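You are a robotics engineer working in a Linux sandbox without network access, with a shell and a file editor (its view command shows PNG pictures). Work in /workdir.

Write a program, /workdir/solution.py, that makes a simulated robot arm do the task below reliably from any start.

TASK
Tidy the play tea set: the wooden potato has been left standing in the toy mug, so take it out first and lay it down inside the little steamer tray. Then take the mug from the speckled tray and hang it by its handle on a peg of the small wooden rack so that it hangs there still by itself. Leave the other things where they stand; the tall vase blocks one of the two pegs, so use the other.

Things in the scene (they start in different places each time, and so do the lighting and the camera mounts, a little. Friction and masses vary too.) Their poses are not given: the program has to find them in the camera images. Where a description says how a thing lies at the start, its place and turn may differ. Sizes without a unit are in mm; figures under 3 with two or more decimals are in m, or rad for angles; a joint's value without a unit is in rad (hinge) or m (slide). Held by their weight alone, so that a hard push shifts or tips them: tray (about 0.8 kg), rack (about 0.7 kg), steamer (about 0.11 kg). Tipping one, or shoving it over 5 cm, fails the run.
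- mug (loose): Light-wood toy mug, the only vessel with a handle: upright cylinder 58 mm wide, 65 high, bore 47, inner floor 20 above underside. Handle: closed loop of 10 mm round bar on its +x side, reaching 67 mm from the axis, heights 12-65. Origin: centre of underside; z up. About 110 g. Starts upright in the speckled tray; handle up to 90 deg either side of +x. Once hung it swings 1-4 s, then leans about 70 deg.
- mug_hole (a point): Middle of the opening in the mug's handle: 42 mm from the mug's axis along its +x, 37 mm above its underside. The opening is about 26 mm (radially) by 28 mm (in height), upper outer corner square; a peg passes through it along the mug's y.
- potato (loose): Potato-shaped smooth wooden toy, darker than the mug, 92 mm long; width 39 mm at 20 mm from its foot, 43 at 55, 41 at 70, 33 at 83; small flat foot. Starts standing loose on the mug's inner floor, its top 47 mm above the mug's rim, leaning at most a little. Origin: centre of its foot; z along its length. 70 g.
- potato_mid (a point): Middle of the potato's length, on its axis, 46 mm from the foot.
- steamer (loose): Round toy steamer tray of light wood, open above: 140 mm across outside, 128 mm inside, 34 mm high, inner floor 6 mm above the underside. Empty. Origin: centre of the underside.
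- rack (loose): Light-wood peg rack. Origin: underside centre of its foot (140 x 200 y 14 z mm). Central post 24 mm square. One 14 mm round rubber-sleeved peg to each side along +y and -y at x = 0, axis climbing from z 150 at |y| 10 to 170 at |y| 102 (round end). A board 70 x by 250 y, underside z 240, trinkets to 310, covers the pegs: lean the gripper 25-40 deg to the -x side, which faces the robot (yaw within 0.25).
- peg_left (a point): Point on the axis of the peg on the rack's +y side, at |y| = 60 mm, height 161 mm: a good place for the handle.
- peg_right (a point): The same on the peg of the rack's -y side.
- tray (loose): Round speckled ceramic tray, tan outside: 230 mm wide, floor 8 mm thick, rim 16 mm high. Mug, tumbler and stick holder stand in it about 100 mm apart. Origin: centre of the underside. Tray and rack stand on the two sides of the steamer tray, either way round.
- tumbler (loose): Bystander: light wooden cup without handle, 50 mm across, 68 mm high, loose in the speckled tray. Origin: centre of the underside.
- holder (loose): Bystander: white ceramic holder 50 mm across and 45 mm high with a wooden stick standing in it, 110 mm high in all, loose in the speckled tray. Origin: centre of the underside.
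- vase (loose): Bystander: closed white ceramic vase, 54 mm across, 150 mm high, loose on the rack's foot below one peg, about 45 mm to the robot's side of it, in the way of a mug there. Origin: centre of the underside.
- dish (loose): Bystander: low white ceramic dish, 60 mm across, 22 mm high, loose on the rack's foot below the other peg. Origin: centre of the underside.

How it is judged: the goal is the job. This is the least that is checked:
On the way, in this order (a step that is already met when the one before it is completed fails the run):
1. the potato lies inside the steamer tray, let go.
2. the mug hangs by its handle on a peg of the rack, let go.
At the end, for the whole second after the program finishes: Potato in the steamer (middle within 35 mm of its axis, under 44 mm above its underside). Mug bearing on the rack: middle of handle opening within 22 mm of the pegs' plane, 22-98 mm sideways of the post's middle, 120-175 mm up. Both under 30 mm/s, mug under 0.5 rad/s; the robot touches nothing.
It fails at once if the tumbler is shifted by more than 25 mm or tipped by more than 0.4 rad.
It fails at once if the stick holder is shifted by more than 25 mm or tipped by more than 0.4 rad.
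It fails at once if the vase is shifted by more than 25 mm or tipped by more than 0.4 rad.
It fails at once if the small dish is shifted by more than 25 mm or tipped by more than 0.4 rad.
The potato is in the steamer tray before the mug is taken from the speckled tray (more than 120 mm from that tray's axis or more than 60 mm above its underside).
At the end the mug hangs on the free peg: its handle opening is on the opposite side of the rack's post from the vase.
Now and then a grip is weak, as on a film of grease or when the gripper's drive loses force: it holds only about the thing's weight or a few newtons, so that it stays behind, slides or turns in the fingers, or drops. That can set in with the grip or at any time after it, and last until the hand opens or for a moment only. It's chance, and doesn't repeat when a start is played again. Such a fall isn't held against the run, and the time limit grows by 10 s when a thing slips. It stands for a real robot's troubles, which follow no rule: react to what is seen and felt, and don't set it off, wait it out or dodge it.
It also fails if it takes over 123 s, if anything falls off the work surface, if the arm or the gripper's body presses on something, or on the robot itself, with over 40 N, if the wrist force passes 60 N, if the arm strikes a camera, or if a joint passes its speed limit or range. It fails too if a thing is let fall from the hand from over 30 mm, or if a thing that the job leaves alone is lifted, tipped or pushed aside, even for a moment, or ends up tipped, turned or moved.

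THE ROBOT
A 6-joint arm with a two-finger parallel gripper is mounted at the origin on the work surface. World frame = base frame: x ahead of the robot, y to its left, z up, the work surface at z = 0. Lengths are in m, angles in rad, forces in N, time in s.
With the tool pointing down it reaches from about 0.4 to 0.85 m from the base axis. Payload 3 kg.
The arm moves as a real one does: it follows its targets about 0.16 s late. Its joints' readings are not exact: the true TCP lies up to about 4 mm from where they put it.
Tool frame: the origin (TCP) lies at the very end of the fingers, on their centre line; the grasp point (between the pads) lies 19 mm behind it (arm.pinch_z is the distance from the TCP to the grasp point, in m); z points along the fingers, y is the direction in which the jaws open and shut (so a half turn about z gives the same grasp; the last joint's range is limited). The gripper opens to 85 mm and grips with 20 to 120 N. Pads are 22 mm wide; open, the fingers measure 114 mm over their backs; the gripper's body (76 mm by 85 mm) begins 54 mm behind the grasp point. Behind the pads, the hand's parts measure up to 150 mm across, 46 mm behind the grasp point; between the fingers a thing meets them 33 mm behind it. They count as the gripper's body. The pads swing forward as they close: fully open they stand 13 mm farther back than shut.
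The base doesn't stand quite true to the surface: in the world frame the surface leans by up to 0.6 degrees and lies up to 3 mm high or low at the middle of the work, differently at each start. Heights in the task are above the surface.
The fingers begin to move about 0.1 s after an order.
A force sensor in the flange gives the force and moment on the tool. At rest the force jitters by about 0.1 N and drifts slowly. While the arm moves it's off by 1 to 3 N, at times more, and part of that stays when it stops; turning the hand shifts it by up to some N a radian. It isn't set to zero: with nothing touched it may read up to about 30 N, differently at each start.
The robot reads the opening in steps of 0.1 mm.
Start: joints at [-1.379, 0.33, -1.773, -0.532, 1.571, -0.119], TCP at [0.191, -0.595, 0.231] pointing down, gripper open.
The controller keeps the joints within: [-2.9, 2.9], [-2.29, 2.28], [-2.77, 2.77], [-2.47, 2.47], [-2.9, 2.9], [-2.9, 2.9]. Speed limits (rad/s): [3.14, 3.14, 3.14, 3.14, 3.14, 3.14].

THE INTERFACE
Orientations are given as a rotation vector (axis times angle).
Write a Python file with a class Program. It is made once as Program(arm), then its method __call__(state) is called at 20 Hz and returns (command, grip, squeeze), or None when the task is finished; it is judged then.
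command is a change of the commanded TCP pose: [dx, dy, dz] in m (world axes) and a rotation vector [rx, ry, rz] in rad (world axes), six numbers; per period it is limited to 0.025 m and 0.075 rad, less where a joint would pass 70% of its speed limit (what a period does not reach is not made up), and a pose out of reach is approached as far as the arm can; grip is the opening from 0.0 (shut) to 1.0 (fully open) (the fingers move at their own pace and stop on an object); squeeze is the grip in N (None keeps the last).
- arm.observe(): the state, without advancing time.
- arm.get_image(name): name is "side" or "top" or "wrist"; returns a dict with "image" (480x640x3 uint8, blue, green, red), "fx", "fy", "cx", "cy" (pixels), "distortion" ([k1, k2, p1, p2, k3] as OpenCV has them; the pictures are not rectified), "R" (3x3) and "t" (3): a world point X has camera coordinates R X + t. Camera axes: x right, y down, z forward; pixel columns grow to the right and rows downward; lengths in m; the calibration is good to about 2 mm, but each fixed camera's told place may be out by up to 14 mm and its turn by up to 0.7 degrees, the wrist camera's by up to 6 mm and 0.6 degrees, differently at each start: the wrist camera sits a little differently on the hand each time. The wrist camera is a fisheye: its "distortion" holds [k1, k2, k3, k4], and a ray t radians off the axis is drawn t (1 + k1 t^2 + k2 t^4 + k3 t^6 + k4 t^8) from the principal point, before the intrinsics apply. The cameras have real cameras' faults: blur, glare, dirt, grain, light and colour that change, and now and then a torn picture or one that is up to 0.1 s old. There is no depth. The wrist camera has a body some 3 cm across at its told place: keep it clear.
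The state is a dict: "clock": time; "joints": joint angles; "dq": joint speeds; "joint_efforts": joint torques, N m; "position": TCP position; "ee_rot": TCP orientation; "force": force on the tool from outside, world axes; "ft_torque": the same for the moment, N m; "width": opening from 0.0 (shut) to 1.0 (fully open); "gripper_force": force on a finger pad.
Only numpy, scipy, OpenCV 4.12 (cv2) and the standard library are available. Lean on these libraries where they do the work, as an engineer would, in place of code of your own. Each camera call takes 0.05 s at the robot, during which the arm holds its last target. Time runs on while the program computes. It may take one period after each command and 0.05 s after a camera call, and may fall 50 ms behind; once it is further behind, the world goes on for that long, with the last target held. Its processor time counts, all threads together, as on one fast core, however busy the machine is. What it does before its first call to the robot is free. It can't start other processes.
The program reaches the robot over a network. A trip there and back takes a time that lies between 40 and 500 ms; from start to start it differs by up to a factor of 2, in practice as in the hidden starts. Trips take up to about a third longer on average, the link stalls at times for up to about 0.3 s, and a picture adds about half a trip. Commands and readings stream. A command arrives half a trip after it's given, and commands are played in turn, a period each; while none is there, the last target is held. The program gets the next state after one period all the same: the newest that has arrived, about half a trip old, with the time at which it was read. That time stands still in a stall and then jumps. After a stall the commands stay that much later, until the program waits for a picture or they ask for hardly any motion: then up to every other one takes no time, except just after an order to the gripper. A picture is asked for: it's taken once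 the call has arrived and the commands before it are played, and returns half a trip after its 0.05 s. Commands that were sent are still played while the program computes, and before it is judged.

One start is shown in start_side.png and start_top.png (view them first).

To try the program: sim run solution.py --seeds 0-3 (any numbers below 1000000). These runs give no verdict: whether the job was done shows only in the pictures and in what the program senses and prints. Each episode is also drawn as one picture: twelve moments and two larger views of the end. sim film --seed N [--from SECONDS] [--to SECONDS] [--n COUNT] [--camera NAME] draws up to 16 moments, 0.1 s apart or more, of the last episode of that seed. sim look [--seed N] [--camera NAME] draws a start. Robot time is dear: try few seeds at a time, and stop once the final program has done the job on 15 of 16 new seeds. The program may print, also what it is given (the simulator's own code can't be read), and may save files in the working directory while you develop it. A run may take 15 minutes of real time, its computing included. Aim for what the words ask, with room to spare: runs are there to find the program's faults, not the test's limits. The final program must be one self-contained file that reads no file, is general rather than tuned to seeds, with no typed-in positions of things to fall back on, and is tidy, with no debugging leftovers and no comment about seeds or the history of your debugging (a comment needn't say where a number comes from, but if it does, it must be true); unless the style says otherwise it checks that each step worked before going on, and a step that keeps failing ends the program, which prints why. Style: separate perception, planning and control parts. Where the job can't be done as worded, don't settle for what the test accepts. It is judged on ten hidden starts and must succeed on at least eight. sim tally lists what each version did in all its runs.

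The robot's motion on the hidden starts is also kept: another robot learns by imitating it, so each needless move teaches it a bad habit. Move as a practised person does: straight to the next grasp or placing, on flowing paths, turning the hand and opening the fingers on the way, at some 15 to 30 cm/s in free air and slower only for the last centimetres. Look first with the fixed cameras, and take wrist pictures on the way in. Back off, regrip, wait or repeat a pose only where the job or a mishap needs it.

View /workdir/start_side.png

View /workdir/start_top.png

```bash
cd /workdir; ls -la; sim --help; sim run --help; sim look --help; sim film --help; nproc; python3 -V
```

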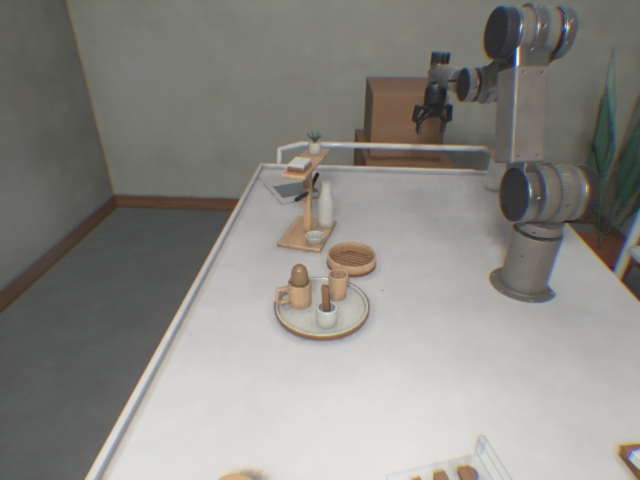

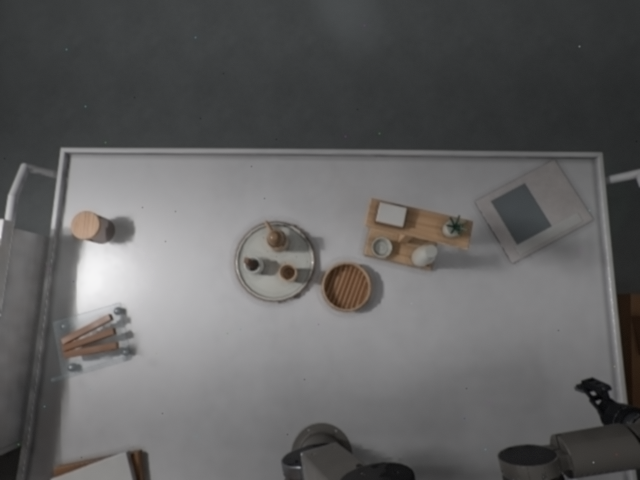

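```text
total 592
drwxr-xr-x  3 agent agent   4096 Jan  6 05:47 .
drwxr-xr-x 23 root  root    4096 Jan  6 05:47 ..
drwxr-xr-x  2 agent agent   4096 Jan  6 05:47 pics
-rw-r--r--  1 agent agent 320161 Jan  1  1970 start_side.png
-rw-r--r--  1 agent agent 266569 Jan  1  1970 start_top.png
usage: sim [-h] {run,look,film,tally} ...

positional arguments:
  {run,look,film,tally}

options:
  -h, --help            show this help message and exit
usage: sim run [-h] [--seeds SEEDS] [--film] program

positional arguments:
  program

options:
  -h, --help     show this help message and exit
  --seeds SEEDS
  --film
usage: sim look [-h] [--seed SEED] [--camera CAMERA]

options:
  -h, --help       show this help message and exit
  --seed SEED
  --camera CAMERA
usage: sim film [-h] [--seed SEED] [--from START] [--to STOP] [--n N]
                [--camera CAMERA]

options:
  -h, --help       show this help message and exit
  --seed SEED
  --from START
  --to STOP
  --n N
  --camera CAMERA
4
Python 3.13.15
```

```bash
cd /workdir; for s in 0 1 2; do sim look --seed $s; done; sim look --seed 0 --camera wrist; ls -la . pics; sim tally; python3 -c "import cv2, scipy, numpy; print(cv2.__version__, scipy.__version__, numpy.__version__)"; pip list 2>/dev/null
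```

```text
picture: /workdir/pics/look_1.png
picture: /workdir/pics/look_2.png
picture: /workdir/pics/look_3.png
picture: /workdir/pics/look_4.png
.:
total 592
drwxr-xr-x  3 agent agent   4096 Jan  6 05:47 .
drwxr-xr-x 23 root  root    4096 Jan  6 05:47 ..
drwxr-xr-x  2 agent agent   4096 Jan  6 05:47 pics
-rw-r--r--  1 agent agent 320161 Jan  1  1970 start_side.png
-rw-r--r--  1 agent agent 266569 Jan  1  1970 start_top.png

pics:
total 1172
drwxr-xr-x 2 agent agent   4096 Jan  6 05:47 .
drwxr-xr-x 3 agent agent   4096 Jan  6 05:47 ..
-rw-r--r-- 1 agent agent 308361 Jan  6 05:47 look_1.png
-rw-r--r-- 1 agent agent 316715 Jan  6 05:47 look_2.png
-rw-r--r-- 1 agent agent 309942 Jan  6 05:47 look_3.png
-rw-r--r-- 1 agent agent 249500 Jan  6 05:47 look_4.png
no runs yet
4.12.0 1.16.1 2.3.5
```

View /workdir/pics/look_1.png

View /workdir/pics/look_2.png

View /workdir/pics/look_4.png

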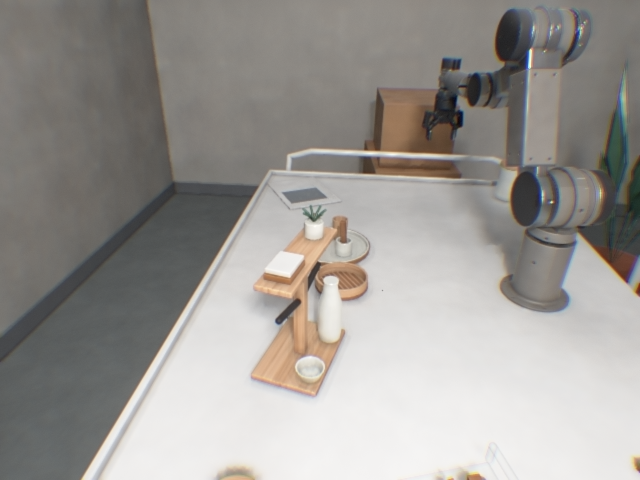

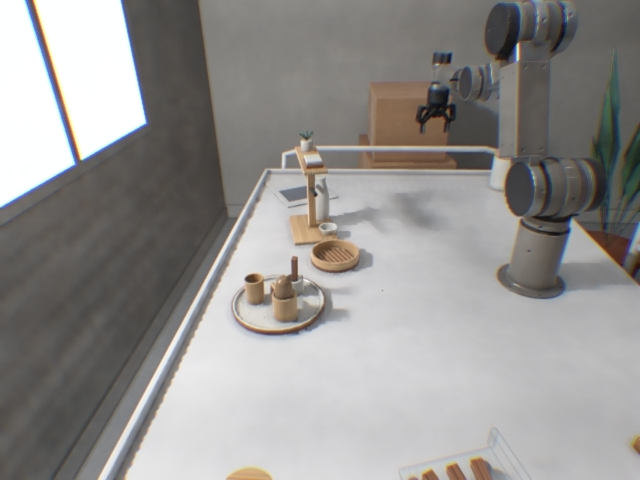

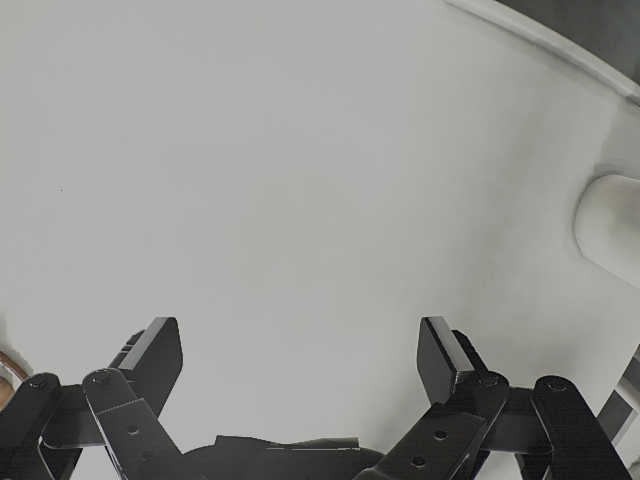

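```bash
mkdir -p /workdir/dev/data; cd /workdir; cat > dev/cap0.py <<'E'
import numpy as np, pickle, time, os, glob
class Program:
    def __init__(s, arm):
        s.arm=arm
        print([a for a in dir(arm) if not a.startswith('_')], arm.pinch_z)
    def __call__(s, st):
        d={'state':st}
        for n in ('top','side','wrist'):
            d[n]=s.arm.get_image(n); print(n, s.arm.observe()['clock'], {k:np.round(v,4).tolist() for k,v in d[n].items() if k!='image'})
        print(st)
        k=len(glob.glob('/workdir/dev/data/s0_*.pkl'))
        pickle.dump(d,open('/workdir/dev/data/s0_%d.pkl'%k,'wb'))
        return None
E
time sim run dev/cap0.py --seeds 0-1; ls dev/data pics
```

```text
seed 0: ran (2.92 s)
  peaks (forces smoothed over 0.04 s; joint_speed as a share of its limit): {'wrist_N': 0.03, 'joint_speed': 0.0}
  printed:
    ['PlanningError', 'get_image', 'observe', 'pinch_z'] 0.0187
    top 0.3667 {'fx': 423.28, 'fy': 423.28, 'cx': 319.5, 'cy': 239.5, 'distortion': [-0.05, 0.06, 0.0, 0.0, 0.0], 'R': [[-0.013, -0.9999, -0.0044], [-0.9873, 0.0135, -0.1585], [0.1585, 0.0022, -0.9874]], 't': [-0.0069, 0.589, 1.1702]}
    side 0.9083 {'fx': 433.78, 'fy': 433.28, 'cx': 318.95, 'cy': 238.38, 'distortion': [-0.0547, 0.0615, 0.0004, 0.0008, -0.0205], 'R': [[-0.9948, -0.0994, 0.0227], [-0.0675, 0.4755, -0.8771], [0.0764, -0.8741, -0.4797]], 't': [0.5683, 0.1393, 1.1438]}
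    wrist 1.425 {'fx': 419.3, 'fy': 419.0, 'cx': 319.5, 'cy': 239.5, 'distortion': [-0.012, 0.0, 0.0, 0.0], 'R': [[-0.9522, -0.3055, 0.0007], [-0.293, 0.9137, 0.2815], [-0.0866, 0.2679, -0.9595]], 't': [-0.0091, 0.5633, 0.5519]}
    {'clock': 0.0, 'joints': array([-1.37899517,  0.33037111, -1.77323718, -0.53166227,  1.57079981,
           -0.11906125]), 'dq': array([ 4.88027629e-04, -2.49785822e-04, -5.28596815e-04, -6.14481271e-04,
           -9.05734033e-04, -8.43848983e-05]), 'joint_efforts': array([-7.37616254e-02, -4.90727864e+01,  2.81436021e+01, -5.64469263e+00,
           -6.16240889e-04,  1.36742081e-03]), 'position': array([ 0.19108688, -0.59483619,  0.23075723]), 'ee_rot': array([-2.53791957e+00,  1.85030611e+00,  1.31852649e-03]), 'force': array([  4.43061646,   8.16058803, -13.64633515]), 'ft_torque': array([ 0.27523492, -0.02029629,  0.07861074]), 'gripper_force': 0.0, 'width': 1.0006440281030444}
seed 1: ran (2.41 s)
  peaks (forces smoothed over 0.04 s; joint_speed as a share of its limit): {'wrist_N': 0.02, 'joint_speed': 0.0}
  printed:
    ['PlanningError', 'get_image', 'observe', 'pinch_z'] 0.0187
    top 0.2667 {'fx': 423.28, 'fy': 423.28, 'cx': 319.5, 'cy': 239.5, 'distortion': [-0.05, 0.06, 0.0, 0.0, 0.0], 'R': [[-0.0197, -0.9998, -0.0087], [-0.987, 0.0208, -0.1596], [0.1598, 0.0054, -0.9871]], 't': [0.0221, 0.5753, 1.1855]}
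    side 0.6167 {'fx': 433.78, 'fy': 433.28, 'cx': 318.95, 'cy': 238.38, 'distortion': [-0.0547, 0.0615, 0.0004, 0.0008, -0.0205], 'R': [[-0.9974, -0.0719, -0.0082], [-0.0273, 0.4779, -0.878], [0.067, -0.8755, -0.4786]], 't': [0.5692, 0.1158, 1.1673]}
    wrist 1.0 {'fx': 419.3, 'fy': 419.0, 'cx': 319.5, 'cy': 239.5, 'distortion': [-0.012, 0.0, 0.0, 0.0], 'R': [[-0.9522, -0.3053, 0.0007], [-0.2928, 0.9138, 0.2815], [-0.0866, 0.2679, -0.9595]], 't': [-0.0091, 0.5633, 0.5519]}
    {'clock': 0.0, 'joints': array([-1.37916459,  0.33039762, -1.77327647, -0.53169103,  1.57080627,
           -0.11898578]), 'dq': array([-0.00010234,  0.00024193, -0.00095871, -0.00010438,  0.00099399,
            0.00093837]), 'joint_efforts': array([ 3.12927437e-01, -4.92197765e+01,  2.80868730e+01, -5.63984341e+00,
            1.21312431e-02,  3.26144232e-03]), 'position': array([ 0.19098566, -0.59485859,  0.23072769]), 'ee_rot': array([-2.53766873e+00,  1.85059918e+00,  1.35414040e-03]), 'force': array([ 1.11715338, -8.03287735, -3.52572232]), 'ft_torque': array([0.03076366, 0.00373114, 0.02193834]), 'gripper_force': 0.0, 'width': 1.0006440281030444}
2 run
dev/data:
s0_0.pkl
s0_1.pkl

pics:
look_1.png
look_2.png
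look_3.png
look_4.png

real	0m7.590s
user	0m0.040s
sys	0m0.012s
```

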